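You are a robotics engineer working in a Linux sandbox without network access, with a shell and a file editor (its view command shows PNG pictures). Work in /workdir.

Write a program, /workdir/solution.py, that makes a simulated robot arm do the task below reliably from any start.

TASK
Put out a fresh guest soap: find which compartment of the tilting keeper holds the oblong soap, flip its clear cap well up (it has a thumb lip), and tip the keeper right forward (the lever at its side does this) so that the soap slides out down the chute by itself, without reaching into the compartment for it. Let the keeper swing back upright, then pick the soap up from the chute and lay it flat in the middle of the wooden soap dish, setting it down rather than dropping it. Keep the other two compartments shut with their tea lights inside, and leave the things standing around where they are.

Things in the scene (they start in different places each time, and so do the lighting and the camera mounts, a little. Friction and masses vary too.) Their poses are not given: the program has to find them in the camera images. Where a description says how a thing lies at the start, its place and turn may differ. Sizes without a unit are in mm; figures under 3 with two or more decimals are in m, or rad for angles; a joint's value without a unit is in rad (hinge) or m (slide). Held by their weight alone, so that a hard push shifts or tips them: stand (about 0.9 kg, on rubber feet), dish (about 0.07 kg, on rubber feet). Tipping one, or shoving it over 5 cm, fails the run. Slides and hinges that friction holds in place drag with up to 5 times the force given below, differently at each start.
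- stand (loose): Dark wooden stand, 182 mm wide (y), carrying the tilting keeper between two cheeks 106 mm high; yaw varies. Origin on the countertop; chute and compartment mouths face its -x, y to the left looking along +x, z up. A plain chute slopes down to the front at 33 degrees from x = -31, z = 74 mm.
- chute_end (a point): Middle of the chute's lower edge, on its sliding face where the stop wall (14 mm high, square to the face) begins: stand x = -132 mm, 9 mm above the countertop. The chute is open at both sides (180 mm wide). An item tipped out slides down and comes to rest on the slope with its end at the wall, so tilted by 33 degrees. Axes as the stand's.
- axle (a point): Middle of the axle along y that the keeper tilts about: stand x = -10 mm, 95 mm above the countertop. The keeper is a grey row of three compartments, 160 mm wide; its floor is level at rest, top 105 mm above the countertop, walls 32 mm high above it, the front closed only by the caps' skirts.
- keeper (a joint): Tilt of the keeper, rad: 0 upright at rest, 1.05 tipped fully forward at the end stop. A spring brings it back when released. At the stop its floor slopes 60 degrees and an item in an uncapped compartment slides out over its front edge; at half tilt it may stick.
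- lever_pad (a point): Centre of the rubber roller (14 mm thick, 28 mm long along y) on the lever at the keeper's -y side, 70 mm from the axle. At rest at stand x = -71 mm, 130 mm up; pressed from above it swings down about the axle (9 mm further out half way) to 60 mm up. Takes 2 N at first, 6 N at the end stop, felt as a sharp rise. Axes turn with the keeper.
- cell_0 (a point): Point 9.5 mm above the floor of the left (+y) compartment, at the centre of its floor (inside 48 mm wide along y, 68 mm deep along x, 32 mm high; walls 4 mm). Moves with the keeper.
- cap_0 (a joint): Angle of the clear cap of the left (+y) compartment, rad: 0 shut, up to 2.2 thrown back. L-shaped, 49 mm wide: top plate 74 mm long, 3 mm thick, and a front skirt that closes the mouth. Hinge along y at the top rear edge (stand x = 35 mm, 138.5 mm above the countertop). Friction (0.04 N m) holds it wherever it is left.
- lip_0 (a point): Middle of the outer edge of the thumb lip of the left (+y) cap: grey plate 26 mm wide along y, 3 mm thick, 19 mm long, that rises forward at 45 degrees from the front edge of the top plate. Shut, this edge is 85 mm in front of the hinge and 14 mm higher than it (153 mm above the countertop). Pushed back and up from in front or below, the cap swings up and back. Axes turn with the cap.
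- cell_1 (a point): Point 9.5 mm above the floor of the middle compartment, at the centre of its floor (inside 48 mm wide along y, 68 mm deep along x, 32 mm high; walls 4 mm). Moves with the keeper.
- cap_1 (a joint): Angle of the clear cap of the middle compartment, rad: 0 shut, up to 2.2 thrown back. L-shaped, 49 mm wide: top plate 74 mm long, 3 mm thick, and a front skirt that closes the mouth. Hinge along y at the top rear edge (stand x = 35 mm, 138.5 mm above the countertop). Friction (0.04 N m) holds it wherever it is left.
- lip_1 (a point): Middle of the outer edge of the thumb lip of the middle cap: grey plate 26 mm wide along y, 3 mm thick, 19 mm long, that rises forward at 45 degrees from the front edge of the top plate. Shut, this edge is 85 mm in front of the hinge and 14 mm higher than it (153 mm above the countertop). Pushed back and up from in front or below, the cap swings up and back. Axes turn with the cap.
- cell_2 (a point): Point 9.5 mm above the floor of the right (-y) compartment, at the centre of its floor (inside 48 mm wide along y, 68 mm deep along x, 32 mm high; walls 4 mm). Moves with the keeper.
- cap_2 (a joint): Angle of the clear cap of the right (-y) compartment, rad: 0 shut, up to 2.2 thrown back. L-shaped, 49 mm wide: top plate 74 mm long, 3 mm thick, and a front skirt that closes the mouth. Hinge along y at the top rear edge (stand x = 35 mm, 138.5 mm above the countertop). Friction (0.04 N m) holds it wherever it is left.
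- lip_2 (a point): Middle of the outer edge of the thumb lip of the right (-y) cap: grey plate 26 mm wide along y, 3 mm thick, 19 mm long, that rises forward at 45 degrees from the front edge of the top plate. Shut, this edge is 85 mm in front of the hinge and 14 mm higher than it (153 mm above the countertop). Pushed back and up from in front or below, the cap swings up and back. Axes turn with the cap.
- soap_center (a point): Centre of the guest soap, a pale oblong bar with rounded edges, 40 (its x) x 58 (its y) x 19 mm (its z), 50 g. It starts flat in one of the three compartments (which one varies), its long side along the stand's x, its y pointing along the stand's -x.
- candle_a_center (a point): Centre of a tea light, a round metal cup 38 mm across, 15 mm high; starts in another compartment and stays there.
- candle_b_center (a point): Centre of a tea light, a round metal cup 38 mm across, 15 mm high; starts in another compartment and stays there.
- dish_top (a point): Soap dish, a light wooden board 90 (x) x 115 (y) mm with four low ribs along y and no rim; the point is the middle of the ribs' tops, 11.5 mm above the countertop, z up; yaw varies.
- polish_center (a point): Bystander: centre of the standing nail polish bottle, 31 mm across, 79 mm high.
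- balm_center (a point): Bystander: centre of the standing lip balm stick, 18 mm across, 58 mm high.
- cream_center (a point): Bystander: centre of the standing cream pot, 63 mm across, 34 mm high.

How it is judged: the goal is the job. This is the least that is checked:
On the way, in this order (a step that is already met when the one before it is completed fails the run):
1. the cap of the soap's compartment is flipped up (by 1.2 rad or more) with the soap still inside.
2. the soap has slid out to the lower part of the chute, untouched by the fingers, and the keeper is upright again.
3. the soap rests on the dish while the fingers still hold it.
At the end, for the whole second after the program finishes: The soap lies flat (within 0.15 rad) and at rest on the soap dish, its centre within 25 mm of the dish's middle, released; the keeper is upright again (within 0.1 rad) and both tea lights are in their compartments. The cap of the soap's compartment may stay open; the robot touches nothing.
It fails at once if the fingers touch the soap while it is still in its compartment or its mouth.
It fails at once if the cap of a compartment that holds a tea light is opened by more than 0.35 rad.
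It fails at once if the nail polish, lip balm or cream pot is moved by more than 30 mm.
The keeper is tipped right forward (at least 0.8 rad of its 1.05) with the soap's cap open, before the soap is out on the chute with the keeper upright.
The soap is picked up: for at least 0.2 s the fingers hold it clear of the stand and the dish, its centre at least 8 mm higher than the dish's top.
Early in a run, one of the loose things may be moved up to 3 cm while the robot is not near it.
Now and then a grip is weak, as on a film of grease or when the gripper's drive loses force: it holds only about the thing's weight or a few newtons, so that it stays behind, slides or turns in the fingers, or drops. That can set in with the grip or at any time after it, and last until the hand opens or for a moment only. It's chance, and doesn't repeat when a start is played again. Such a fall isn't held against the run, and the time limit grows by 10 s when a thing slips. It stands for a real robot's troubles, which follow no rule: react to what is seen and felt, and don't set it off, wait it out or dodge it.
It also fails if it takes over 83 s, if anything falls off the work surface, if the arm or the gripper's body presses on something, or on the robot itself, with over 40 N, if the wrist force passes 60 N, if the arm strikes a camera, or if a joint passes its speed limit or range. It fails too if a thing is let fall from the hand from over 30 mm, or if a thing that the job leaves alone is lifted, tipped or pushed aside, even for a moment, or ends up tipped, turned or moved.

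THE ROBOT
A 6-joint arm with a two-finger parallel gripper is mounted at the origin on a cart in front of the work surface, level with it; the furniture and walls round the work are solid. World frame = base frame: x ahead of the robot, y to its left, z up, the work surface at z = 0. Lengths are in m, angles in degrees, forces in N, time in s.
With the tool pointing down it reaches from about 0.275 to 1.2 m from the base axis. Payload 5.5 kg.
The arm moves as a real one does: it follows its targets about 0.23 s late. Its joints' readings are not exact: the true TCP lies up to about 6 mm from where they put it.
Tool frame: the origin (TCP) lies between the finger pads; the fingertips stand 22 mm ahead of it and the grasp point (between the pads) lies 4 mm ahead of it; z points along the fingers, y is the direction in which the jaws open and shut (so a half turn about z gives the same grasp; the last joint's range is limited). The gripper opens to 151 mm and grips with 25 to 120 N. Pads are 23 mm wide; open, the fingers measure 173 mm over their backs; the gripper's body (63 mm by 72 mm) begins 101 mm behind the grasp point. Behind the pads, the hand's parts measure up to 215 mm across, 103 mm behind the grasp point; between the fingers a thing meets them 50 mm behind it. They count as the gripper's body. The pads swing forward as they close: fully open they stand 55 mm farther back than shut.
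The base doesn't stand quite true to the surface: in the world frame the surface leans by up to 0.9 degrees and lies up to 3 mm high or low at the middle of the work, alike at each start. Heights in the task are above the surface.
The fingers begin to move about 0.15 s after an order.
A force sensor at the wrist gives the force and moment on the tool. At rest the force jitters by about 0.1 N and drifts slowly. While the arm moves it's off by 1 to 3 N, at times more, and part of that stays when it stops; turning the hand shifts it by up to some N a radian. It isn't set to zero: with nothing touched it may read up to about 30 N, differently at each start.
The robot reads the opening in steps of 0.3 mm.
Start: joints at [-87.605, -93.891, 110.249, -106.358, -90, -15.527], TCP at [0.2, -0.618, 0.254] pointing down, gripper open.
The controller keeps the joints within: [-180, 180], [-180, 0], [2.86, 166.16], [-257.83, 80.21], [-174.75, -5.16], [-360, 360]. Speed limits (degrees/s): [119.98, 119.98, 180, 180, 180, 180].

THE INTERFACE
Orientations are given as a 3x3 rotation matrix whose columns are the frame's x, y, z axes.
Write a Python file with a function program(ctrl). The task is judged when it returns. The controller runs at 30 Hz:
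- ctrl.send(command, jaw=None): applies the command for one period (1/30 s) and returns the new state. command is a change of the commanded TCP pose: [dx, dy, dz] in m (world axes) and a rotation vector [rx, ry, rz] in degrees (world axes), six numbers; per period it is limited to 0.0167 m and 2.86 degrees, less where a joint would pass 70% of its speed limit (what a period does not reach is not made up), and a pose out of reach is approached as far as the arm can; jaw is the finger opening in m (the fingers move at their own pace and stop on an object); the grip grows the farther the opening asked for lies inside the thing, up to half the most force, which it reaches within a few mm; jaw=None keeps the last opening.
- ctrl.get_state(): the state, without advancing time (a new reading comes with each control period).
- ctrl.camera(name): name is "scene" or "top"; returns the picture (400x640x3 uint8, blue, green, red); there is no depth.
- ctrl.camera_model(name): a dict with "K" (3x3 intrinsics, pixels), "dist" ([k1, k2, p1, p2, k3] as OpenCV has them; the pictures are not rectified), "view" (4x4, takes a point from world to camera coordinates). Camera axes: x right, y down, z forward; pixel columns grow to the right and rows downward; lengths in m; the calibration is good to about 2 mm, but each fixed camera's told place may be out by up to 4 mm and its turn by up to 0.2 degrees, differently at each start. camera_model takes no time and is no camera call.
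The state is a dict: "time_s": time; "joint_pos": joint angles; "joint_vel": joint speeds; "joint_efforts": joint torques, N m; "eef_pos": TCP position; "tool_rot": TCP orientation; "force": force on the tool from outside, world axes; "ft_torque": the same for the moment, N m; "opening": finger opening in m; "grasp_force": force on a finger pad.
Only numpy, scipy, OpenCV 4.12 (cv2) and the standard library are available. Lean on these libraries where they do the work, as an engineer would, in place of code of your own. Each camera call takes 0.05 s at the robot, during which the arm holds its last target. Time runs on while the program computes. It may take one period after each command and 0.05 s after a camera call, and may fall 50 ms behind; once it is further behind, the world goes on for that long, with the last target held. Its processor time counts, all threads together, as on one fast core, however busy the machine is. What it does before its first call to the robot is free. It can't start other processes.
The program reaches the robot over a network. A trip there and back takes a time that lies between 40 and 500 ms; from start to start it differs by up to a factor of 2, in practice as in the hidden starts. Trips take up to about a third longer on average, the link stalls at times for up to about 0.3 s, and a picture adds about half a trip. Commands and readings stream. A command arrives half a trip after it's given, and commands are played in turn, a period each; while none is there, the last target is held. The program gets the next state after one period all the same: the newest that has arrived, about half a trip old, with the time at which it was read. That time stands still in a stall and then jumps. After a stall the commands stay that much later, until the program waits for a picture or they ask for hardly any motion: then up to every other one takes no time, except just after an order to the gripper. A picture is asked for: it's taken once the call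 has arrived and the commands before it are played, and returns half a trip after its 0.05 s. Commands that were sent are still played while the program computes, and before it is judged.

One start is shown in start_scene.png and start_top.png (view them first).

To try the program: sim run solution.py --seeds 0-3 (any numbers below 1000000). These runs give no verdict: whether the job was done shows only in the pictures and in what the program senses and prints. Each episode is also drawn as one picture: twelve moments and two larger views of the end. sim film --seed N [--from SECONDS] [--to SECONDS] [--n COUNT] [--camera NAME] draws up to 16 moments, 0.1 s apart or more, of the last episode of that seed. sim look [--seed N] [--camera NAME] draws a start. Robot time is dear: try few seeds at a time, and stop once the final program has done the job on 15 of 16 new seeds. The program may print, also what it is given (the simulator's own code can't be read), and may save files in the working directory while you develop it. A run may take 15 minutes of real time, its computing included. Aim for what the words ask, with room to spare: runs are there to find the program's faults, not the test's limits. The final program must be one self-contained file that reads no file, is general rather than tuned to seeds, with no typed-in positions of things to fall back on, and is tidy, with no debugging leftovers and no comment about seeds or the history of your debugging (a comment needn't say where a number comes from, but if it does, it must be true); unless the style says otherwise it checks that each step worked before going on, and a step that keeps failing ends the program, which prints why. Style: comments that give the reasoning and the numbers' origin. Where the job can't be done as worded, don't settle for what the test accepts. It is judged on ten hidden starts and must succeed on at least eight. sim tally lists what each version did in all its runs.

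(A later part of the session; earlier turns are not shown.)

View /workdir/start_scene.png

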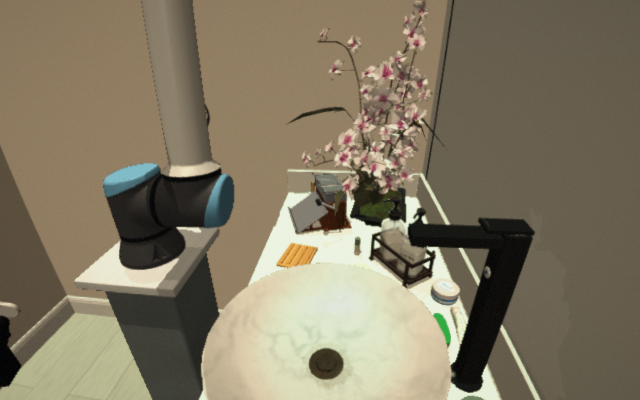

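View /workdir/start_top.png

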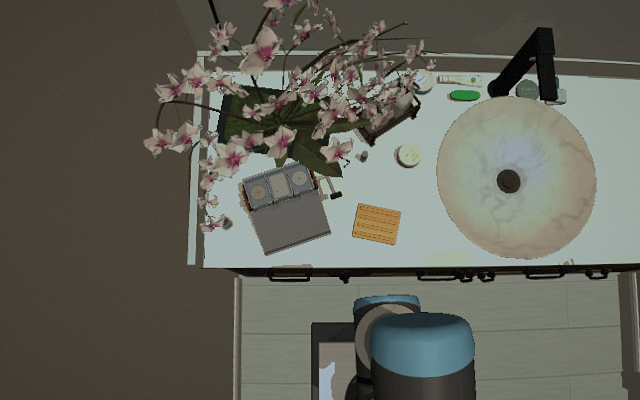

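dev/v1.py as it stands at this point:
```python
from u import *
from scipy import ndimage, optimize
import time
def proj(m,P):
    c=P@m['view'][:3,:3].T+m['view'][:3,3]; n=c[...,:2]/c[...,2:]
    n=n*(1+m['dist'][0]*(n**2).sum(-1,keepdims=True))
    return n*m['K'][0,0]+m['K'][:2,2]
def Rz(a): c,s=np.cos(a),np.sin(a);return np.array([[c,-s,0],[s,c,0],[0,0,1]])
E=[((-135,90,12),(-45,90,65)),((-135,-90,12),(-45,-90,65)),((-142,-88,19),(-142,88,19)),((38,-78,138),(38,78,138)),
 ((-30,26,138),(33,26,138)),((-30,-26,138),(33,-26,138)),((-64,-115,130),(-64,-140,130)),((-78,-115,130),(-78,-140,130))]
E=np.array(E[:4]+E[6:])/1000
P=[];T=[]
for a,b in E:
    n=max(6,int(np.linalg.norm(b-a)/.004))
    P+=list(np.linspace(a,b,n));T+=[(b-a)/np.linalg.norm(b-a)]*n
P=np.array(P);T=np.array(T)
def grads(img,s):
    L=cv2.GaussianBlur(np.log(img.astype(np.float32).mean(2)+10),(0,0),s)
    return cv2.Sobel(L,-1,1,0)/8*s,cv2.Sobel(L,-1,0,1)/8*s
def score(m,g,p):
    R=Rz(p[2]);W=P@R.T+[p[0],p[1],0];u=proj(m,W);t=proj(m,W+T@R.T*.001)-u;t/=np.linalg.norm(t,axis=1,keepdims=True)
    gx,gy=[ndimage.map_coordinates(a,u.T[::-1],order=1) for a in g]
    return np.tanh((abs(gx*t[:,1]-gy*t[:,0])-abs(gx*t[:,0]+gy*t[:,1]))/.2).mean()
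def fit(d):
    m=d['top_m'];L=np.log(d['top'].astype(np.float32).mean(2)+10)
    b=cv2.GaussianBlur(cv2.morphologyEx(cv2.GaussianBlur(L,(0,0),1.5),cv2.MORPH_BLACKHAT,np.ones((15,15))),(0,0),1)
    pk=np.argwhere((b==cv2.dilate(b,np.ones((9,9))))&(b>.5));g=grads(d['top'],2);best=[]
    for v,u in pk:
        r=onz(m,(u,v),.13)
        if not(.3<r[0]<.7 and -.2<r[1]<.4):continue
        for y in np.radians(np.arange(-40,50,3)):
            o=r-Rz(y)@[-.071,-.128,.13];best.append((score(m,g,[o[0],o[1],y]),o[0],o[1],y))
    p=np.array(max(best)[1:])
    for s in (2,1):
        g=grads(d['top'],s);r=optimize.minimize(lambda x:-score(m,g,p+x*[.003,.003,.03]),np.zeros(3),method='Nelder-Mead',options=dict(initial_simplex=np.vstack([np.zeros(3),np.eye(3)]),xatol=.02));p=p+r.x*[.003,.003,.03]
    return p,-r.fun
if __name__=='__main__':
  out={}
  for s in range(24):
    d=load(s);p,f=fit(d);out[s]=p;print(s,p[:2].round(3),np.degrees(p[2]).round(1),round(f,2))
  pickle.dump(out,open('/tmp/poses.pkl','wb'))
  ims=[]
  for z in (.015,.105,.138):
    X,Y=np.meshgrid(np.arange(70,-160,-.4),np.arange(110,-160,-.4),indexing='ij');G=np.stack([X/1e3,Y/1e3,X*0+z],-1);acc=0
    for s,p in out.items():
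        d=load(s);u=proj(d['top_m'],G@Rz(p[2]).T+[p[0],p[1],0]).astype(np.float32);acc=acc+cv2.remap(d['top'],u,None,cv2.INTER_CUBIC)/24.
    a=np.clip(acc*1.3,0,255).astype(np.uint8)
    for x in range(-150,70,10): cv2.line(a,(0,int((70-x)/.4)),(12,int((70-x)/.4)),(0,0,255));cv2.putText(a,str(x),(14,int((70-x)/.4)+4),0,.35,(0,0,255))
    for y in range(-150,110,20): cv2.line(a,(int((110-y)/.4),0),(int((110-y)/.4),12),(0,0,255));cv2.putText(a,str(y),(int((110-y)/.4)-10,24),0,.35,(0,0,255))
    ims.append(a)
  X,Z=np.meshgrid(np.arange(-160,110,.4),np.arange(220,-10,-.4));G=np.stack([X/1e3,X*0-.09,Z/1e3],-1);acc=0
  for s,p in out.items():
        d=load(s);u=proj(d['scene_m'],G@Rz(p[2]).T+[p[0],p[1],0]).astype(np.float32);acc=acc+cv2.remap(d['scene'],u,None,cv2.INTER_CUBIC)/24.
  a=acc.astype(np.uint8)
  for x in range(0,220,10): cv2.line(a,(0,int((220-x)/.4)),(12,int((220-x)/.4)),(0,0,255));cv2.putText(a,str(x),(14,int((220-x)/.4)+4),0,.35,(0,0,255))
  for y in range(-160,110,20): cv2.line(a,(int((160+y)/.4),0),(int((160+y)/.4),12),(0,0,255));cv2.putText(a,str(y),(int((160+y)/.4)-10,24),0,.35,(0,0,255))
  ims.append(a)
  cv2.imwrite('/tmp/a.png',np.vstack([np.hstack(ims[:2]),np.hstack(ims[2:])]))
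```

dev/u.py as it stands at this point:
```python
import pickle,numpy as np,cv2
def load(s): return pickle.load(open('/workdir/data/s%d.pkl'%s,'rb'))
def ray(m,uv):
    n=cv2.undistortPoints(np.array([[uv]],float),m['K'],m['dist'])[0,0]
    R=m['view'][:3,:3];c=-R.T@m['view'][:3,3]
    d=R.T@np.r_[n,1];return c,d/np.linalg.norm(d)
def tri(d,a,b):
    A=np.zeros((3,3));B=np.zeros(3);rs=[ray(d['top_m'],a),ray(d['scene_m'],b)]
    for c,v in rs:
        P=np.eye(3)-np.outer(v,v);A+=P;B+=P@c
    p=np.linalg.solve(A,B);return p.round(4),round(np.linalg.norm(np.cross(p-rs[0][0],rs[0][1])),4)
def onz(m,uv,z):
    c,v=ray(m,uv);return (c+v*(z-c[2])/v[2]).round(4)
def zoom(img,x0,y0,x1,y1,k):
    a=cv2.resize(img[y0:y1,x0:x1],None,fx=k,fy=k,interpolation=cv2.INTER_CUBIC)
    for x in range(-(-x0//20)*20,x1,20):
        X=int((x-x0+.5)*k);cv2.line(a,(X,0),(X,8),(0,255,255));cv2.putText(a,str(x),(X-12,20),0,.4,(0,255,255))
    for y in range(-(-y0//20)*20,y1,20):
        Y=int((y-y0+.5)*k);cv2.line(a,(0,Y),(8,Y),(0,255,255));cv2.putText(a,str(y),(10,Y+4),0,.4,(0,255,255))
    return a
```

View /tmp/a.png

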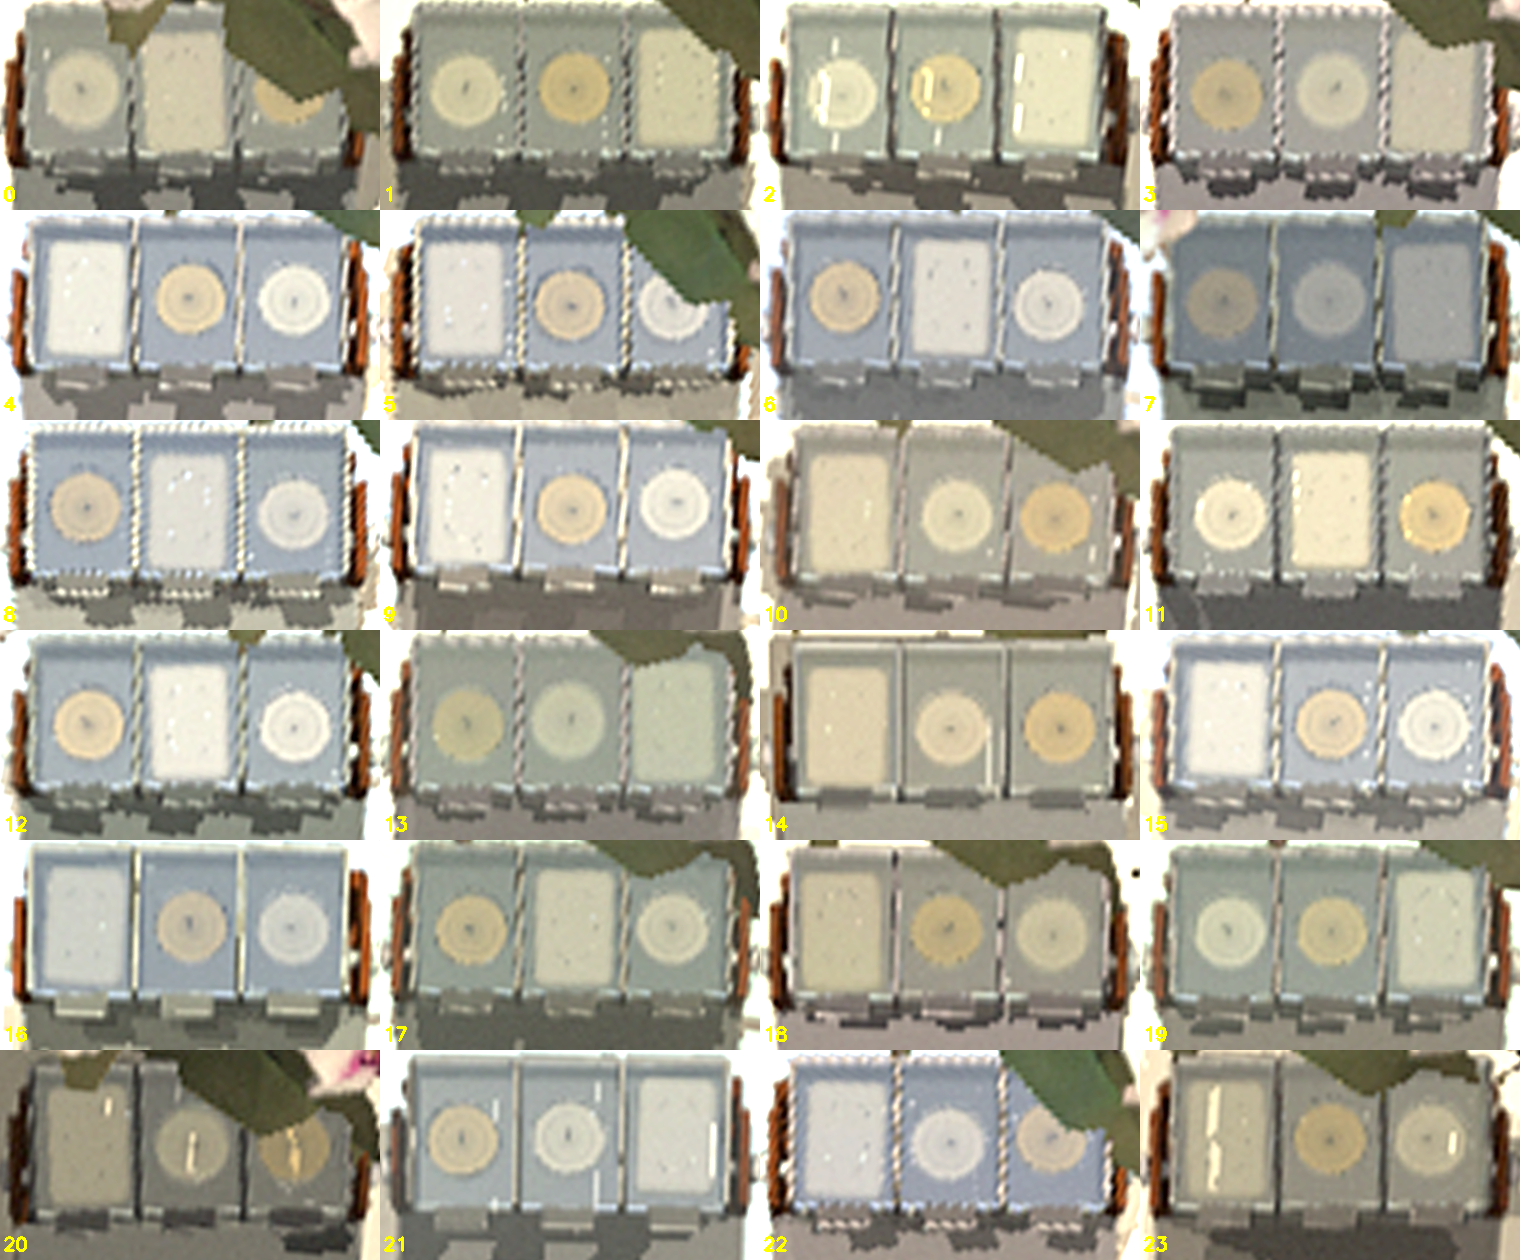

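```bash
cd /workdir; ls data | grep -c top_; cat /tmp/look.log; pgrep -af "sim look" | head -3
mkdir -p dev/src; cat > dev/src/a_head.py <<'E'
"""Put out a fresh guest soap.

Steps: find the stand, the dish and the soap's compartment in the top picture; line both
cameras up with the fingertips; lift the cap by its lip with the shut fingers; press the
lever to its stop and let it back; pick the soap off the chute; set it down on the dish.

Lengths are in m and angles in rad. The stand's and the hand's dimensions are those of the
task sheet unless a comment says that they were measured.
"""
import cv2
import numpy as np
from scipy import ndimage, optimize
from scipy.spatial.transform import Rotation

RATE = 30
UP = np.array([0.0, 0.0, 1.0])

# The stand, in its own frame.
CELL_Y = (0.052, 0.0, -0.052)               # 48 mm compartments with 4 mm walls between
CONTENT_Z = 0.122                           # floor at 105 mm; tea light 15, soap 19 mm high
HINGE = np.array([0.035, 0.0, 0.1385])
AXLE = np.array([-0.010, -0.121, 0.095])    # y: the roller's middle, measured in top pictures
LEVER_LENGTH, LEVER_RISE, LEVER_STOP = 0.070, np.radians(30), 1.05
ROLLER_RADIUS, ROLLER_LENGTH = 0.007, 0.028
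CHUTE_END, CHUTE_SLOPE = np.array([-0.132, 0.0, 0.009]), np.radians(33)

SOAP_SIZE, SOAP_THICKNESS = (0.058, 0.040), 0.019
DISH_SIZE, DISH_TOP = (0.090, 0.115), 0.0115

# The shut fingertips are a block 23 mm wide and 173 - 151 = 22 mm thick.
TIP_AHEAD, TIP_HALF_WIDTH, TIP_HALF_THICKNESS = 0.022, 0.0115, 0.011


class StepFailed(Exception):
    """A step cannot be done; the message says why."""


def turn(axis, angle):
    return Rotation.from_euler(axis, angle).as_matrix()


class Frame:
    """A rigid frame; calling it takes points from the frame to the world."""

    def __init__(self, origin, rot):
        self.origin, self.rot = np.asarray(origin, float), rot

    def __call__(self, points):
        return np.asarray(points) @ self.rot.T + self.origin

    def local(self, points):
        return (np.asarray(points) - self.origin) @ self.rot

    @property
    def yaw(self):
        return np.arctan2(self.rot[1, 0], self.rot[0, 0])


def roller_centre(tilt):
    """Where the lever's roller is, in the stand's frame, with the keeper at this tilt."""
    rise = LEVER_RISE - tilt
    return AXLE + LEVER_LENGTH * np.array([-np.cos(rise), 0.0, np.sin(rise)])


def chute_frame(stand):
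    """Origin at the chute's lower edge, x up the slope, z square to the sliding face."""
    return Frame(stand(CHUTE_END), stand.rot @ turn("y", -CHUTE_SLOPE))


E
cat > dev/src/b_vision.py <<'E'
# ---------------------------------------------------------------------------- vision

class Camera:
    """A fixed camera. Pictures are undistorted, so one 3x4 matrix describes it."""

    def __init__(self, ctrl, name):
        self.ctrl, self.name = ctrl, name
        model = ctrl.camera_model(name)
        K = np.array(model["K"], float)
        self.matrix = K @ np.array(model["view"])[:3]
        self.maps = cv2.initUndistortRectifyMap(
            K, np.array(model["dist"], float), None, K, (640, 400), cv2.CV_32FC1)

    def picture(self):
        raw = self.ctrl.camera(self.name)
        return cv2.remap(raw, *self.maps, cv2.INTER_CUBIC).astype(np.float32)

    def project(self, points):
        h = np.asarray(points) @ self.matrix[:, :3].T + self.matrix[:, 3]
        return h[..., :2] / h[..., 2:]

    def point_at_height(self, pixel, z):
        m = self.matrix
        x, y, w = np.linalg.solve(np.c_[m[:, :2], m[:, 2] * z + m[:, 3]], np.r_[pixel, 1.0])
        return np.array([x / w, y / w, z])

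    def shift(self, pixels):
        """Corrects the model so that everything projects this much further along."""
        self.matrix[:2] += np.outer(pixels, self.matrix[2])

    def flatten(self, image, frame, xs, ys, z):
        """The picture on a plane of the frame: rows run along xs, columns along ys."""
        grid = np.stack(np.broadcast_arrays(xs[:, None], ys[None, :], z), axis=-1)
        pixels = self.project(frame(grid)).astype(np.float32)
        return cv2.remap(image, pixels, None, cv2.INTER_LINEAR)


class Edges:
    """Scores how well an outline fits a dark thing on a lighter ground."""

    def __init__(self, grey, blur):
        smooth = cv2.GaussianBlur(grey, (0, 0), blur)
        self.slopes = [cv2.Sobel(smooth, -1, *d) * blur / 8 for d in ((1, 0), (0, 1))]

    def score(self, pixels, outward):
        where = [pixels[..., 1], pixels[..., 0]]
        gx, gy = (ndimage.map_coordinates(g, where, order=1) for g in self.slopes)
        across = gx * outward[..., 0] + gy * outward[..., 1]
        along = gy * outward[..., 0] - gx * outward[..., 1]
        # The logarithm keeps a few hard edges from outvoting many soft ones; 5 grey levels
        # a pixel is about the faintest real edge. Edges that cross the outline count against.
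        return np.log1p(np.maximum(across - np.abs(along), 0) / 5).mean(axis=-1)


def climb(score, steps):
    """The offset near zero with the best score, and that score; steps set the scale."""
    steps = np.asarray(steps, float)
    simplex = np.vstack([np.zeros(len(steps)), np.eye(len(steps))])
    best = optimize.minimize(lambda x: -score(x * steps), simplex[0], method="Nelder-Mead",
                             options={"initial_simplex": simplex, "xatol": 0.03, "fatol": 0.01})
    return best.x * steps, -best.fun


def normals(tangents):
    """Unit normals, in the picture, that point out of an outline run clockwise as seen."""
    n = np.stack([tangents[..., 1], -tangents[..., 0]], axis=-1)
    return n / np.linalg.norm(n, axis=-1, keepdims=True)


def silhouette(pixels):
    """Points every half pixel round the convex hull of these, with outward normals."""
    hull = cv2.convexHull(pixels.astype(np.float32))[:, 0].astype(float)
    sides = np.roll(hull, -1, axis=0) - hull
    ends = np.cumsum(np.linalg.norm(sides, axis=1))
    along = np.arange(0.25, ends[-1], 0.5)
    side = np.searchsorted(ends, along)
    outward = normals(sides[side])
    ahead = np.stack([-outward[:, 1], outward[:, 0]], axis=1)
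    return hull[side] + sides[side] - ahead * (ends[side] - along)[:, None], outward


def match_outline(image, pixels, outward, reach):
    """The shift, up to reach pixels, that lays an outline on a dark thing, and its score."""
    edges = Edges(image.mean(axis=2), 0.8)
    steps = np.arange(-reach, reach + 0.1, 0.5)
    shifts = np.stack(np.meshgrid(steps, steps), axis=-1).reshape(-1, 2)
    start = shifts[np.argmax(edges.score(pixels + shifts[:, None], outward))]
    fine, score = climb(lambda d: edges.score(pixels + start + d, outward), (0.3, 0.3))
    return start + fine, score


def match_fingertips(camera, image, hand):
    """How far from their reported place the shut, black fingertips are in the picture."""
    # The fingers are straight for their last 30 mm (measured); the block's rear is no edge.
    block = np.array([[x, y, z] for x in (-TIP_HALF_WIDTH, TIP_HALF_WIDTH)
                      for y in (-TIP_HALF_THICKNESS, TIP_HALF_THICKNESS)
                      for z in (TIP_AHEAD - 0.030, TIP_AHEAD)])
    pixels, outward = silhouette(camera.project(hand(block)))
    ahead = np.diff(camera.project(hand([[0, 0, 0], [0, 0, TIP_AHEAD]])), axis=0)[0]
    real = outward @ ahead > -0.5 * np.linalg.norm(ahead)
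    # Arm and camera errors add up to about 15 mm, which is 7 pixels in the top picture.
    return match_outline(image, pixels[real], outward[real], 7)


def match_roller(camera, image, stand, reach):
    """How far from its place at rest the black roller is in the picture."""
    round_it = np.linspace(0, 2 * np.pi, 16, endpoint=False)
    rim = ROLLER_RADIUS * np.stack([np.cos(round_it), 0 * round_it, np.sin(round_it)], axis=1)
    half = np.array([0, ROLLER_LENGTH / 2, 0])
    body = roller_centre(0) + np.vstack([rim - half, rim + half])
    return match_outline(image, *silhouette(camera.project(stand(body))), reach)


def stand_outline():
    """Points and tangents on the stand's edges that show dark on light from above.

    The ends, in mm, run clockwise and were measured in averaged top pictures.
    """
    edges = [((-135, 90, 12), (-45, 90, 65), 24), ((-45, -90, 65), (-135, -90, 12), 24),
             ((-142, -88, 19), (-142, 88, 19), 30),         # the chute's stop wall
             ((38, 78, 138), (38, -78, 138), 30),           # the keeper's back
             ((-63.6, -108, 130), (-63.6, -134, 130), 16),  # the roller, sampled densely
             ((-77.6, -134, 130), (-77.6, -108, 130), 16),  # since it is the surest mark
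             ((-66, -135, 130), (-76, -135, 130), 6), ((-76, -107, 130), (-66, -107, 130), 6)]
    points = np.vstack([np.linspace(a, b, n) for a, b, n in edges]) / 1000
    tangents = np.vstack([np.tile(np.subtract(b, a) / np.linalg.norm(np.subtract(b, a)), (n, 1))
                          for a, b, n in edges])
    return points, tangents


STAND_POINTS, STAND_TANGENTS = stand_outline()


def stand_score(camera, edges, stand):
    pixels = camera.project(stand(STAND_POINTS))
    ahead = camera.project(stand(STAND_POINTS + 0.001 * STAND_TANGENTS))
    return edges.score(pixels, normals(ahead - pixels))


def find_stand(camera, image, level=0.0):
    """The stand's frame on a countertop at this height.

    Every small dark blob within the arm's reach is tried as the roller, at every yaw that
    has the chute facing the robot; the outline then decides.
    """
    grey = image.mean(axis=2)
    dark = cv2.morphologyEx(cv2.GaussianBlur(np.log(grey + 10), (0, 0), 1.5),
                            cv2.MORPH_BLACKHAT, np.ones((15, 15)))
    peaks = np.argwhere((dark == cv2.dilate(dark, np.ones((9, 9)))) & (dark > 0.4))
    roller = roller_centre(0)
    blobs = [camera.point_at_height(peak[::-1], level + roller[2]) for peak in peaks]
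    rots = [turn("z", yaw) for yaw in np.radians(np.arange(-45, 46, 3))]
    tries = [Frame(blob - rot @ roller, rot) for blob in blobs for rot in rots
             if 0.275 < np.hypot(*blob[:2]) < 0.8]
    if not tries:
        raise StepFailed("the lever's roller is not to be seen")
    coarse = Edges(grey, 2.0)
    stand = max(tries, key=lambda frame: stand_score(camera, coarse, frame))

    def moved(d):
        return Frame(stand.origin + [d[0], d[1], 0], turn("z", stand.yaw + d[2]))

    for edges in (coarse, Edges(grey, 0.8)):
        offset, score = climb(lambda d: stand_score(camera, edges, moved(d)), (0.002, 0.002, 0.02))
        stand = moved(offset)
    stand.score = score
    if score < 0.5:
        raise StepFailed(f"the stand is not to be seen (outline score {score:.2f})")
    return stand


def soap_evidence(camera, image, stand):
    """For each compartment, how soap-like its front corners are: 0 bare floor, 1 soap.

    The soap fills the corners and a round tea light leaves them bare. Only the front is
    used, since a leaf can hang over the back. Red parts pale soap from grey floor best,
    and medians shrug off the glints on the caps.
    """
    xs, ys = np.arange(-0.025, -0.0055, 0.001), np.arange(-0.015, 0.0155, 0.001)
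    radius = np.hypot(xs[:, None], ys[None, :])
    corners, middle = radius > 0.0235, radius < 0.015
    cells = [camera.flatten(image[..., 2], stand, xs, ys + y, CONTENT_Z) for y in CELL_Y]
    in_corners = np.array([np.median(cell[corners]) for cell in cells])
    contents = np.median([np.median(cell[middle]) for cell in cells])
    floor = np.median(in_corners)               # two of the three are bare
    return (in_corners - floor) / max(contents - floor, 5.0)


def find_dish(camera, image, level):
    """The dish's frame, at the ribs' tops: the one orange rectangle of its size."""
    xs, ys = np.arange(0.25, 0.85, 0.002), np.arange(-0.5, 0.5, 0.002)
    plan = camera.flatten(image, Frame((0, 0, level), np.eye(3)), xs, ys, DISH_TOP)
    hue, saturation, value = cv2.split(cv2.cvtColor(plan, cv2.COLOR_BGR2HSV))
    wood = ((hue > 15) & (hue < 75) & (saturation > 0.42) & (value > 55)).astype(np.uint8)
    wood = cv2.morphologyEx(wood, cv2.MORPH_CLOSE, np.ones((3, 3)))
    wood = cv2.morphologyEx(wood, cv2.MORPH_OPEN, np.ones((5, 5)))
    best, least = None, 0.02
    for contour in cv2.findContours(wood, cv2.RETR_EXTERNAL, cv2.CHAIN_APPROX_SIMPLE)[0]:
        box = cv2.boxPoints(cv2.minAreaRect(contour))[:, ::-1] * 0.002 + [xs[0], ys[0]]
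        short, long = sorted([box[1] - box[0], box[2] - box[1]], key=np.linalg.norm)
        misfit = np.abs(np.linalg.norm([short, long], axis=1) - DISH_SIZE).sum()
        if misfit < least and cv2.contourArea(contour) * 0.002 ** 2 > 0.8 * np.prod(DISH_SIZE):
            yaw = np.arctan2(*(short * np.copysign(1, short[0]))[::-1])
            best, least = Frame(np.r_[box.mean(axis=0), level + DISH_TOP], turn("z", yaw)), misfit
            best.misfit = misfit
    if best is None:
        raise StepFailed("the dish is not to be seen")
    return best


E
cat > dev/tv.py <<'E'
import pickle,sys,os,time
exec(open('/workdir/dev/src/a_head.py').read()+open('/workdir/dev/src/b_vision.py').read())
class Fake:
    def __init__(s,d): s.d=d
    def camera_model(s,n): return s.d[n+'_m']
    def camera(s,n): return s.d[n]
def load(s):
    if s<24: return pickle.load(open('/workdir/data/s%d.pkl'%s,'rb'))
    d=load(16);d['top']=cv2.imread('/workdir/data/top_%d.png'%s);return d
if __name__=='__main__':
  for s in list(range(24))+[s for s in range(100,200) if os.path.exists('/workdir/data/top_%d.png'%s)]:
    c=Fake(load(s));top=Camera(c,'top');im=top.picture();t=time.process_time()
    try:
        st=find_stand(top,im);ev=soap_evidence(top,im,st);r,rs=match_roller(top,im,st,3);o='%d %s %.1f sc %.2f ev %s roll %s %.1f'%(s,st.origin[:2].round(3),np.degrees(st.yaw),st.score,ev.round(2),r.round(2),rs)
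        if s<24:
            sc=Camera(c,'scene');r,rs=match_roller(sc,sc.picture(),st,4);o+=' scene %s %.1f'%(r.round(1),rs)
        di=find_dish(top,im,0);print(o,'dish',di.origin[:2].round(3),round(np.degrees(di.yaw)),round(di.misfit*1e3),(st.local(di.origin)[:2]*1e3).round(),'%.2fs'%(time.process_time()-t))
    except StepFailed as e: print(s,'FAIL',e)
E
OMP_NUM_THREADS=1 python3 dev/tv.py
```

```text
124
0 [0.564 0.222] 8.6 sc 1.44 ev [ 0.    1.02 -0.03] roll [-0.33  0.  ] 1.7 scene [-0.9 -1.4] 1.2 dish [ 0.463 -0.027] -15 2 [-137. -231.] 0.62s
1 [0.521 0.231] 15.9 sc 1.52 ev [ 0.   -0.    0.97] roll [ 0.02 -0.11] 1.9 scene [1.3 2.2] 0.9 dish [ 0.437 -0.013] -2 2 [-147. -212.] 0.55s
2 [0.518 0.262] 5.3 sc 1.62 ev [-0.01  0.    1.03] roll [-0.4   0.14] 1.7 scene [-1.3  0.5] 1.4 dish [0.53  0.021] 22 1 [ -11. -241.] 0.57s
3 [0.528 0.206] 15.4 sc 1.70 ev [-0.15  0.    1.02] roll [-0.01 -0.04] 1.8 scene [-0.3  0.5] 1.3 dish [ 0.488 -0.043] -28 3 [-104. -230.] 0.58s
4 [0.519 0.245] 5.2 sc 1.73 ev [ 1. -0.  0.] roll [-0.25  0.01] 2.0 scene [0.3 0.1] 1.5 dish [0.472 0.02 ] 23 6 [ -67. -219.] 0.47s
5 [0.546 0.224] 17.7 sc 1.56 ev [ 0.96 -0.01  0.  ] roll [ 0.12 -0.02] 2.0 scene [0.4 0.4] 1.3 dish [ 0.414 -0.074] 0 9 [-216. -244.] 0.46s
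6 FAIL the dish is not to be seen
7 [0.538 0.284] 6.2 sc 1.64 ev [ 0.   -0.01  0.99] roll [-0.36 -0.03] 1.7 scene [-0.5  0.8] 1.4 dish [ 0.451 -0.019] -19 4 [-119. -292.] 0.61s
8 [0.518 0.272] 20.8 sc 1.69 ev [ 0.    1.08 -0.02] roll [-0.17  0.01] 2.0 scene [ 0.6 -0.1] 0.7 dish [0.466 0.005] 24 5 [-143. -231.] 0.59s
9 [0.516 0.224] 11.7 sc 1.67 ev [ 0.93 -0.    0.  ] roll [-0.13 -0.15] 2.0 scene [-2.5 -0.4] 1.3 dish [0.505 0.004] 22 4 [ -56. -213.] 0.58s
10 [0.538 0.223] 4.5 sc 1.45 ev [ 1.06 -0.02  0.  ] roll [ 0.35 -0.05] 1.7 scene [ 0.5 -0.7] 1.3 dish [0.422 0.002] 0 5 [-133. -212.] 0.56s
11 [0.505 0.249] 16.2 sc 1.75 ev [ 0.    1.05 -0.01] roll [-0.09  0.07] 1.9 scene [0.1 0.8] 0.7 dish [ 0.447 -0.047] 23 3 [-138. -268.] 0.57s
12 [0.532 0.274] 13.7 sc 1.82 ev [-0.02  1.05  0.  ] roll [-0.01  0.  ] 1.9 scene [0. 2.] 1.1 dish [ 0.469 -0.031] -17 5 [-134. -282.] 0.53s
13 [0.531 0.19 ] 10.9 sc 1.57 ev [ 0.   -0.05  0.99] roll [0.02 0.11] 1.7 scene [-1.1 -0.1] 1.4 dish [ 0.486 -0.074] -12 3 [ -94. -251.] 0.49s
14 [0.516 0.186] 0.2 sc 1.51 ev [ 0.99 -0.02  0.  ] roll [ 0.26 -0.03] 1.9 scene [-0.5  1.4] 1.0 dish [ 0.489 -0.027] 1 3 [ -28. -213.] 0.54s
15 FAIL the dish is not to be seen
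16 [0.509 0.249] 2.2 sc 1.76 ev [ 0.93 -0.    0.  ] roll [-0.21  0.  ] 1.9 scene [2.  0.3] 1.6 dish [ 0.5   -0.055] -20 3 [ -20. -303.] 0.65s
17 [0.528 0.199] 7.6 sc 1.38 ev [ 0.    0.96 -0.03] roll [-0.14  0.02] 1.4 scene [1.2 0.3] 1.2 dish [0.492 0.014] -16 5 [ -60. -179.] 0.47s
18 [0.539 0.193] 5.2 sc 1.57 ev [ 1.08  0.   -0.01] roll [-0.22  0.04] 1.7 scene [0.6 1.4] 1.5 dish [ 0.444 -0.04 ] 16 3 [-116. -224.] 0.44s
19 [0.528 0.232] 4.1 sc 1.62 ev [ 0.   -0.04  1.03] roll [-0.02 -0.04] 1.7 scene [-2.   1.7] 1.3 dish [ 0.464 -0.006] 23 4 [ -81. -233.] 0.32s
20 [0.555 0.195] 5.3 sc 1.05 ev [ 0.99 -0.01  0.  ] roll [-0.19  0.07] 1.6 scene [-0.1 -0.3] 1.3 dish [ 0.431 -0.013] -17 3 [-143. -195.] 0.32s
21 [0.503 0.213] 2.5 sc 1.60 ev [ 0.   -0.05  0.79] roll [0.23 0.01] 1.6 scene [-1.7 -0.3] 1.5 dish [0.46  0.013] -3 5 [ -51. -198.] 0.41s
22 [0.536 0.216] 19.7 sc 1.68 ev [ 1.03  0.   -0.02] roll [-0.09  0.03] 2.0 scene [-0.7  0.1] 0.7 dish [ 0.484 -0.05 ] 28 6 [-139. -233.] 0.60s
23 [0.54  0.176] 5.7 sc 1.23 ev [ 1.01  0.   -0.  ] roll [0.13 0.02] 1.6 scene [-0.7 -0.7] 1.0 dish [ 0.434 -0.093] 0 3 [-132. -258.] 0.56s
100 [0.481 0.321] 7.9 sc 1.50 ev [-0.06  0.9   0.  ] roll [-0.11  0.03] 1.6 dish [0.464 0.019] 35 4 [ -58. -297.] 0.45s
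101 [0.483 0.229] 6.3 sc 1.77 ev [-0.    1.05  0.  ] roll [ 0.1  -0.07] 2.0 dish [ 0.527 -0.01 ] 21 6 [  18. -243.] 0.42s
102 [0.503 0.213] 10.5 sc 1.39 ev [ 0.    0.76 -0.07] roll [-0.18 -0.05] 1.6 dish [ 0.514 -0.048] -18 2 [ -36. -259.] 0.50s
103 [0.518 0.228] 22.8 sc 1.62 ev [ 0.51 -0.01  0.  ] roll [ 0.06 -0.2 ] 2.0 dish [ 0.41 -0.04] -27 6 [-204. -205.] 0.61s
104 [0.526 0.203] 12.2 sc 1.38 ev [ 0.77 -0.01  0.  ] roll [ 0.57 -0.38] 2.0 dish [ 0.476 -0.053] 11 3 [-103. -240.] 0.45s
105 [0.521 0.179] 23.7 sc 1.76 ev [ 0.   -0.01  0.98] roll [ 0.22 -0.38] 2.0 dish [ 0.518 -0.052] -1 6 [ -96. -210.] 0.56s
106 [0.54  0.219] 12.6 sc 1.21 ev [ 0.    1.   -0.06] roll [ 0.62 -0.33] 1.9 dish [ 0.406 -0.004] -26 0 [-179. -188.] 0.46s
107 [0.483 0.245] -1.9 sc 1.55 ev [-0.01  0.    1.07] roll [0.04 0.01] 1.9 dish [ 0.417 -0.041] 4 5 [ -57. -288.] 0.41s
108 [0.512 0.226] 12.3 sc 1.44 ev [ 0.87 -0.02  0.  ] roll [ 0.34 -0.35] 1.9 dish [ 0.502 -0.042] -25 0 [ -68. -260.] 0.33s
109 [0.499 0.236] 1.6 sc 1.52 ev [-0.03  0.    0.88] roll [ 0.61 -0.21] 1.8 dish [ 0.39  -0.046] 8 0 [-117. -279.] 0.51s
110 [0.493 0.177] -0.9 sc 1.25 ev [-0.01  0.    1.04] roll [ 0.76 -0.03] 1.5 dish [ 0.436 -0.025] 17 1 [ -54. -203.] 0.55s
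111 [0.512 0.236] 8.3 sc 1.25 ev [ 0.   -0.01  0.97] roll [-0.12 -0.12] 1.8 dish [ 0.452 -0.086] 1 3 [-106. -310.] 0.51s
112 [0.512 0.204] 3.6 sc 1.50 ev [ 1.02  0.   -0.  ] roll [ 0.13 -0.03] 1.8 dish [0.399 0.002] -24 1 [-125. -194.] 0.44s
113 [0.514 0.293] 5.1 sc 1.71 ev [-0.03  1.1   0.  ] roll [0.06 0.07] 1.6 dish [ 0.465 -0.006] 22 7 [ -75. -293.] 0.47s
114 [0.509 0.263] 19.2 sc 1.63 ev [-0.    0.97  0.  ] roll [ 0.12 -0.11] 2.0 dish [ 0.41  -0.016] -10 3 [-186. -231.] 0.51s
115 [0.499 0.273] 18.3 sc 1.68 ev [ 0.   -0.03  1.07] roll [ 0.03 -0.01] 2.0 dish [0.424 0.013] -23 4 [-152. -224.] 0.36s
116 FAIL the dish is not to be seen
117 [0.518 0.208] 17.4 sc 1.34 ev [ 1.05  0.   -0.06] roll [-0.27  0.26] 1.9 dish [ 0.451 -0.052] -11 1 [-142. -228.] 0.49s
118 [0.5   0.249] 3.7 sc 1.53 ev [ 0.98 -0.02  0.  ] roll [-0.11  0.11] 1.5 dish [0.428 0.059] 6 5 [ -84. -185.] 0.50s
119 [0.533 0.241] 17.1 sc 1.52 ev [ 0.85  0.   -0.01] roll [ 0.13 -0.21] 1.9 dish [ 0.46  -0.006] 25 3 [-143. -214.] 0.59s
120 [0.558 0.344] 8.8 sc 1.52 ev [ 0.83 -0.02  0.  ] roll [ 0.27 -0.25] 2.0 dish [ 0.485 -0.043] -22 5 [-132. -371.] 0.60s
121 [0.481 0.316] 20.5 sc 1.56 ev [-0.01  1.02  0.  ] roll [-0.21  0.15] 1.7 dish [ 0.452 -0.051] 25 7 [-155. -333.] 0.50s
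122 [0.544 0.223] 23.0 sc 1.24 ev [ 0.71  0.   -0.02] roll [ 0.68 -0.52] 1.6 dish [ 0.479 -0.005] -13 2 [-149. -185.] 0.36s
123 [0.557 0.241] -0.9 sc 1.27 ev [ 0.   -0.02  1.02] roll [ 0.77 -0.07] 1.6 dish [ 0.455 -0.074] 20 0 [ -98. -316.] 0.53s
124 [0.497 0.271] 0.6 sc 1.76 ev [ 0.   -0.02  1.04] roll [-0.25 -0.03] 1.9 dish [ 0.381 -0.046] -32 2 [-119. -315.] 0.57s
125 [0.542 0.174] 3.5 sc 1.42 ev [ 0.   -0.01  1.1 ] roll [-0.21  0.08] 1.7 dish [ 0.439 -0.088] -15 3 [-119. -255.] 0.42s
126 [0.516 0.259] 9.9 sc 1.46 ev [-0.02  0.    1.02] roll [ 0.59 -0.2 ] 1.8 dish [0.447 0.039] -1 2 [-105. -205.] 0.49s
127 [0.54  0.201] 9.1 sc 1.47 ev [ 0.98 -0.01  0.  ] roll [0.09 0.05] 1.7 dish [ 0.494 -0.067] -21 1 [ -88. -258.] 0.30s
128 [0.529 0.287] 8.2 sc 1.66 ev [-0.06  0.    1.03] roll [0.47 0.09] 1.8 dish [ 0.469 -0.044] -27 1 [-106. -319.] 0.48s
129 [0.514 0.17 ] 6.9 sc 1.00 ev [-0.    0.    0.98] roll [ 0.74 -0.14] 1.7 dish [ 0.458 -0.03 ] 4 1 [ -79. -192.] 0.64s
130 [0.532 0.32 ] 5.3 sc 1.53 ev [ 0.  1. -0.] roll [ 0.43 -0.19] 1.8 dish [ 0.494 -0.035] -24 4 [ -71. -350.] 0.47s
131 [0.545 0.159] 12.3 sc 1.36 ev [ 0.    0.13 -0.01] roll [ 0.43 -0.43] 1.9 dish [ 0.47  -0.048] -26 4 [-118. -186.] 0.49s
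132 [0.536 0.338] 10.7 sc 1.43 ev [ 0.    1.03 -0.05] roll [0.44 0.19] 1.7 dish [ 0.488 -0.04 ] 3 2 [-118. -363.] 0.52s
133 [0.513 0.185] 24.4 sc 1.34 ev [ 1.02 -0.01  0.  ] roll [ 0.34 -0.13] 1.7 dish [ 0.467 -0.06 ] -2 5 [-143. -204.] 0.45s
134 [0.487 0.166] 5.8 sc 1.29 ev [-0.01  0.    0.97] roll [ 0.3  -0.41] 1.4 dish [ 0.453 -0.078] -12 2 [ -58. -240.] 0.44s
135 [0.534 0.177] 7.9 sc 1.37 ev [ 0.    1.01 -0.04] roll [-0.12  0.11] 1.5 dish [ 0.434 -0.045] 17 2 [-129. -206.] 0.48s
136 [0.528 0.214] 1.5 sc 1.43 ev [-0.11  1.05  0.  ] roll [ 0.25 -0.06] 1.6 dish [ 0.437 -0.048] -14 7 [ -98. -260.] 0.46s
137 [0.551 0.256] 14.5 sc 1.45 ev [-0.01  0.    0.96] roll [ 0.49 -0.33] 1.9 dish [0.422 0.032] 23 1 [-180. -185.] 0.55s
138 [0.521 0.216] -0.6 sc 1.49 ev [ 1.02 -0.    0.  ] roll [ 0.32 -0.08] 1.6 dish [ 0.406 -0.038] 0 5 [-113. -255.] 0.42s
139 [0.512 0.264] 17.9 sc 1.46 ev [ 0.97 -0.01  0.  ] roll [-0.28  0.16] 1.8 dish [0.385 0.002] 17 3 [-202. -211.] 0.52s
140 [0.522 0.206] 7.1 sc 1.52 ev [ 0.    1.02 -0.04] roll [ 0.9  -0.09] 1.9 dish [ 0.408 -0.061] 25 1 [-146. -250.] 0.50s
141 [0.48  0.288] 9.0 sc 1.50 ev [-0.    0.    1.01] roll [ 0.26 -0.11] 1.8 dish [ 0.401 -0.034] -2 1 [-128. -305.] 0.54s
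142 [0.526 0.169] 26.7 sc 1.34 ev [ 0.6  -0.04  0.  ] roll [ 0.72 -0.86] 1.7 dish [ 0.436 -0.072] 17 1 [-189. -175.] 0.54s
143 [0.539 0.224] 16.9 sc 1.54 ev [-0.05  0.    0.99] roll [-0.41  0.23] 1.7 dish [ 0.467 -0.005] -1 4 [-136. -198.] 0.47s
144 FAIL the dish is not to be seen
145 [0.517 0.246] 3.5 sc 1.70 ev [ 0.    1.07 -0.03] roll [ 0.85 -0.02] 1.8 dish [0.433 0.015] 6 5 [ -99. -226.] 0.55s
146 [0.541 0.234] 12.2 sc 1.15 ev [ 0.   -0.37  1.62] roll [ 0.37 -0.46] 1.7 dish [ 0.435 -0.053] -2 4 [-164. -258.] 0.50s
147 [0.518 0.281] 7.3 sc 1.29 ev [ 0.96 -0.01  0.  ] roll [ 0.64 -0.45] 1.9 dish [0.403 0.011] 8 1 [-148. -253.] 0.56s
148 [0.543 0.278] 4.7 sc 1.50 ev [-0.02  0.    1.2 ] roll [-0.47 -0.14] 2.0 dish [ 0.497 -0.005] -21 2 [ -69. -278.] 0.52s
149 [0.504 0.252] 18.1 sc 1.65 ev [ 0.97  0.   -0.02] roll [ 0.14 -0.12] 1.9 dish [0.411 0.036] 11 3 [-155. -176.] 0.52s
150 [0.511 0.27 ] 15.3 sc 1.59 ev [ 0.86 -0.01  0.  ] roll [-0.14  0.05] 2.0 dish [0.5   0.014] 15 4 [ -79. -244.] 0.36s
151 [0.565 0.208] 13.2 sc 1.17 ev [ 1.02 -0.04  0.  ] roll [ 0.14 -0.02] 1.7 dish [ 0.432 -0.059] -15 0 [-190. -229.] 0.26s
152 [0.532 0.159] 12.2 sc 1.57 ev [ 0.   -0.    0.88] roll [ 0.92 -0.28] 1.9 dish [ 0.486 -0.075] 20 0 [ -95. -219.] 0.31s
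153 [0.497 0.333] 9.7 sc 1.34 ev [-0.    0.    1.05] roll [ 0.62 -0.16] 1.7 dish [ 0.464 -0.012] -5 2 [ -91. -335.] 0.52s
154 [0.5  0.32] 3.7 sc 1.49 ev [ 1.01  0.   -0.01] roll [0.38 0.14] 1.8 dish [0.495 0.021] -18 3 [ -25. -299.] 0.55s
155 FAIL the dish is not to be seen
156 [0.493 0.227] 1.6 sc 1.64 ev [ 0.    1.07 -0.01] roll [-0.13  0.08] 1.7 dish [ 0.448 -0.066] -28 0 [ -52. -292.] 0.53s
157 [0.501 0.251] 5.0 sc 1.48 ev [-0.02  0.    1.19] roll [ 0.44 -0.23] 1.7 dish [ 0.447 -0.016] 4 5 [ -77. -262.] 0.66s
158 [0.516 0.22 ] 9.2 sc 1.32 ev [ 0.97 -0.01  0.  ] roll [ 0.74 -0.29] 1.7 dish [0.419 0.023] 12 5 [-127. -179.] 0.46s
159 [0.54  0.234] 3.6 sc 1.56 ev [ 0.   1.1 -0. ] roll [ 0.07 -0.05] 1.9 dish [ 0.404 -0.026] 18 4 [-153. -251.] 0.64s
160 [0.483 0.219] 2.4 sc 1.52 ev [ 1.02 -0.01  0.  ] roll [0.11 0.04] 1.8 dish [ 0.402 -0.011] 24 6 [ -91. -227.] 0.58s
161 [0.501 0.274] 17.0 sc 1.42 ev [ 0.   -0.02  0.98] roll [ 0.46 -0.45] 2.0 dish [0.411 0.029] 5 2 [-157. -209.] 0.62s
162 [0.535 0.301] 14.7 sc 1.47 ev [ 1.02 -0.04  0.  ] roll [-0.11  0.09] 1.9 dish [ 0.411 -0.022] 10 3 [-202. -281.] 0.56s
163 [0.48  0.255] 5.4 sc 1.55 ev [-0.    0.    1.04] roll [ 0.29 -0.04] 2.0 dish [0.426 0.017] 0 3 [ -76. -232.] 0.38s
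164 [0.505 0.241] 2.5 sc 1.22 ev [ 0.   -0.02  1.13] roll [ 0.29 -0.03] 1.8 dish [0.49  0.025] 9 1 [ -25. -215.] 0.48s
165 [0.541 0.253] 5.3 sc 1.45 ev [ 0.    1.02 -0.05] roll [ 0.14 -0.06] 1.6 dish [ 0.429 -0.001] 27 6 [-134. -243.] 0.34s
166 [0.541 0.234] 5.6 sc 1.36 ev [ 0.    0.99 -0.01] roll [ 1.16 -0.34] 1.9 dish [ 0.502 -0.013] 5 1 [ -63. -243.] 0.51s
167 [0.5   0.207] 2.4 sc 1.57 ev [-0.02  0.58  0.  ] roll [-0.15 -0.05] 1.9 dish [ 0.449 -0.045] 18 5 [ -62. -249.] 0.38s
168 [0.545 0.29 ] 24.0 sc 1.30 ev [ 0.72 -0.01  0.  ] roll [ 0.45 -0.28] 1.8 dish [0.415 0.033] -8 1 [-223. -182.] 0.42s
169 [0.545 0.26 ] 18.1 sc 1.40 ev [ 0.94  0.   -0.  ] roll [ 0.36 -0.44] 1.8 dish [ 0.464 -0.058] 21 1 [-176. -277.] 0.47s
170 [0.548 0.163] 5.2 sc 1.45 ev [ 0.   -0.03  1.  ] roll [ 1.12 -0.32] 1.8 dish [ 0.486 -0.07 ] 19 1 [ -82. -226.] 0.49s
171 FAIL the dish is not to be seen
172 [0.527 0.294] 18.8 sc 1.46 ev [ 0.   -0.01  0.96] roll [ 0.93 -0.42] 1.9 dish [0.436 0.01 ] 23 3 [-178. -239.] 0.53s
173 [0.488 0.275] 8.8 sc 1.62 ev [ 1.03 -0.    0.  ] roll [-0.12  0.01] 1.4 dish [ 0.388 -0.039] -12 5 [-147. -294.] 0.42s
174 [0.52  0.271] 15.5 sc 1.23 ev [ 0.98  0.   -0.  ] roll [-0.01 -0.25] 1.5 dish [ 0.457 -0.035] 16 3 [-142. -278.] 0.33s
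175 [0.497 0.247] 13.6 sc 1.43 ev [-0.02  0.    0.91] roll [-0.11 -0.07] 1.8 dish [ 0.442 -0.029] 24 1 [-118. -255.] 0.46s
176 [0.523 0.248] 14.1 sc 1.71 ev [ 1.06  0.   -0.  ] roll [-0.33  0.22] 1.8 dish [ 0.419 -0.08 ] 11 3 [-181. -293.] 0.50s
177 [0.528 0.175] 13.7 sc 1.35 ev [ 0.94 -0.05  0.  ] roll [0.   0.06] 1.8 dish [ 0.407 -0.045] 11 4 [-169. -186.] 0.45s
178 [0.519 0.279] 8.7 sc 1.59 ev [-0.02  0.82  0.  ] roll [ 0.43 -0.2 ] 1.8 dish [ 0.492 -0.023] 25 1 [ -72. -295.] 0.48s
179 [0.555 0.317] 4.4 sc 1.51 ev [ 1.03 -0.05  0.  ] roll [0.05 0.07] 1.8 dish [ 0.523 -0.008] 14 2 [ -57. -321.] 0.40s
180 [0.516 0.197] 3.9 sc 1.64 ev [-0.02  1.    0.  ] roll [-0.19  0.09] 1.9 dish [ 0.494 -0.031] 0 7 [ -37. -226.] 0.54s
181 [0.487 0.239] -1.4 sc 1.67 ev [ 0.    1.03 -0.  ] roll [ 1.18 -0.01] 1.8 dish [ 0.48  -0.028] -7 0 [  -1. -267.] 0.52s
182 [0.507 0.266] 9.4 sc 1.63 ev [-0.02  0.    0.98] roll [-0.49  0.06] 1.8 dish [ 0.473 -0.014] -2 5 [ -80. -270.] 0.50s
183 [0.503 0.216] 1.0 sc 1.51 ev [ 0.   -0.05  1.07] roll [0.2  0.18] 1.6 dish [ 0.463 -0.082] -13 2 [ -46. -297.] 0.47s
184 [0.519 0.232] 13.7 sc 1.13 ev [ 0.    0.77 -0.05] roll [ 1.04 -0.47] 1.4 dish [ 0.452 -0.036] -9 1 [-128. -245.] 0.48s
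185 FAIL the dish is not to be seen
186 [0.539 0.31 ] 9.5 sc 1.38 ev [-0.01  0.    1.01] roll [-0.51  0.3 ] 1.6 dish [0.463 0.021] 0 9 [-123. -273.] 0.43s
187 [0.509 0.216] 4.8 sc 1.25 ev [ 0.   -0.01  1.04] roll [0.72 0.15] 1.3 dish [0.455 0.028] -4 1 [ -70. -183.] 0.54s
188 [0.542 0.293] 16.6 sc 1.56 ev [-0.03  0.    0.9 ] roll [ 0.27 -0.07] 2.0 dish [ 0.495 -0.013] -4 3 [-133. -280.] 0.51s
189 [0.497 0.198] 3.3 sc 1.69 ev [-0.01  0.    0.9 ] roll [0.08 0.16] 1.9 dish [ 0.451 -0.038] -23 1 [ -60. -233.] 0.50s
190 [0.526 0.308] 6.4 sc 1.27 ev [ 0.    0.74 -0.11] roll [ 0.73 -0.25] 1.6 dish [ 0.481 -0.02 ] -21 5 [ -81. -320.] 0.51s
191 [0.525 0.206] 9.9 sc 1.63 ev [ 0.    1.04 -0.01] roll [0.11 0.03] 1.7 dish [ 0.458 -0.01 ] -11 5 [-104. -201.] 0.49s
192 [0.495 0.226] -0.7 sc 1.65 ev [-0.    0.    1.05] roll [ 0.3  -0.04] 1.8 dish [ 0.441 -0.013] 14 0 [ -51. -240.] 0.51s
193 [0.538 0.212] 1.8 sc 1.13 ev [ 0.    1.02 -0.  ] roll [ 0.73 -0.01] 1.5 dish [0.45 0.02] 0 5 [ -94. -189.] 0.46s
194 [0.524 0.229] 3.5 sc 1.51 ev [ 0.    0.91 -0.  ] roll [ 0.03 -0.1 ] 1.7 dish [ 0.425 -0.033] -30 4 [-114. -256.] 0.57s
195 [0.509 0.205] 8.1 sc 1.44 ev [ 1.03 -0.01  0.  ] roll [ 1.13 -0.48] 1.9 dish [ 0.461 -0.046] -18 2 [ -83. -242.] 0.41s
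196 FAIL the dish is not to be seen
197 [0.48  0.202] 1.8 sc 1.33 ev [ 0.    1.   -0.02] roll [-0.17 -0.04] 1.3 dish [0.443 0.018] -17 6 [ -42. -183.] 0.28s
198 [0.515 0.275] 0.2 sc 1.75 ev [-0.01  0.    1.01] roll [-0.48 -0.  ] 1.8 dish [ 0.453 -0.062] -25 2 [ -63. -337.] 0.53s
199 [0.558 0.289] 15.7 sc 1.13 ev [ 0.88  0.   -0.02] roll [ 1.31 -0.47] 1.4 dish [0.454 0.043] -18 1 [-166. -209.] 0.43s
```

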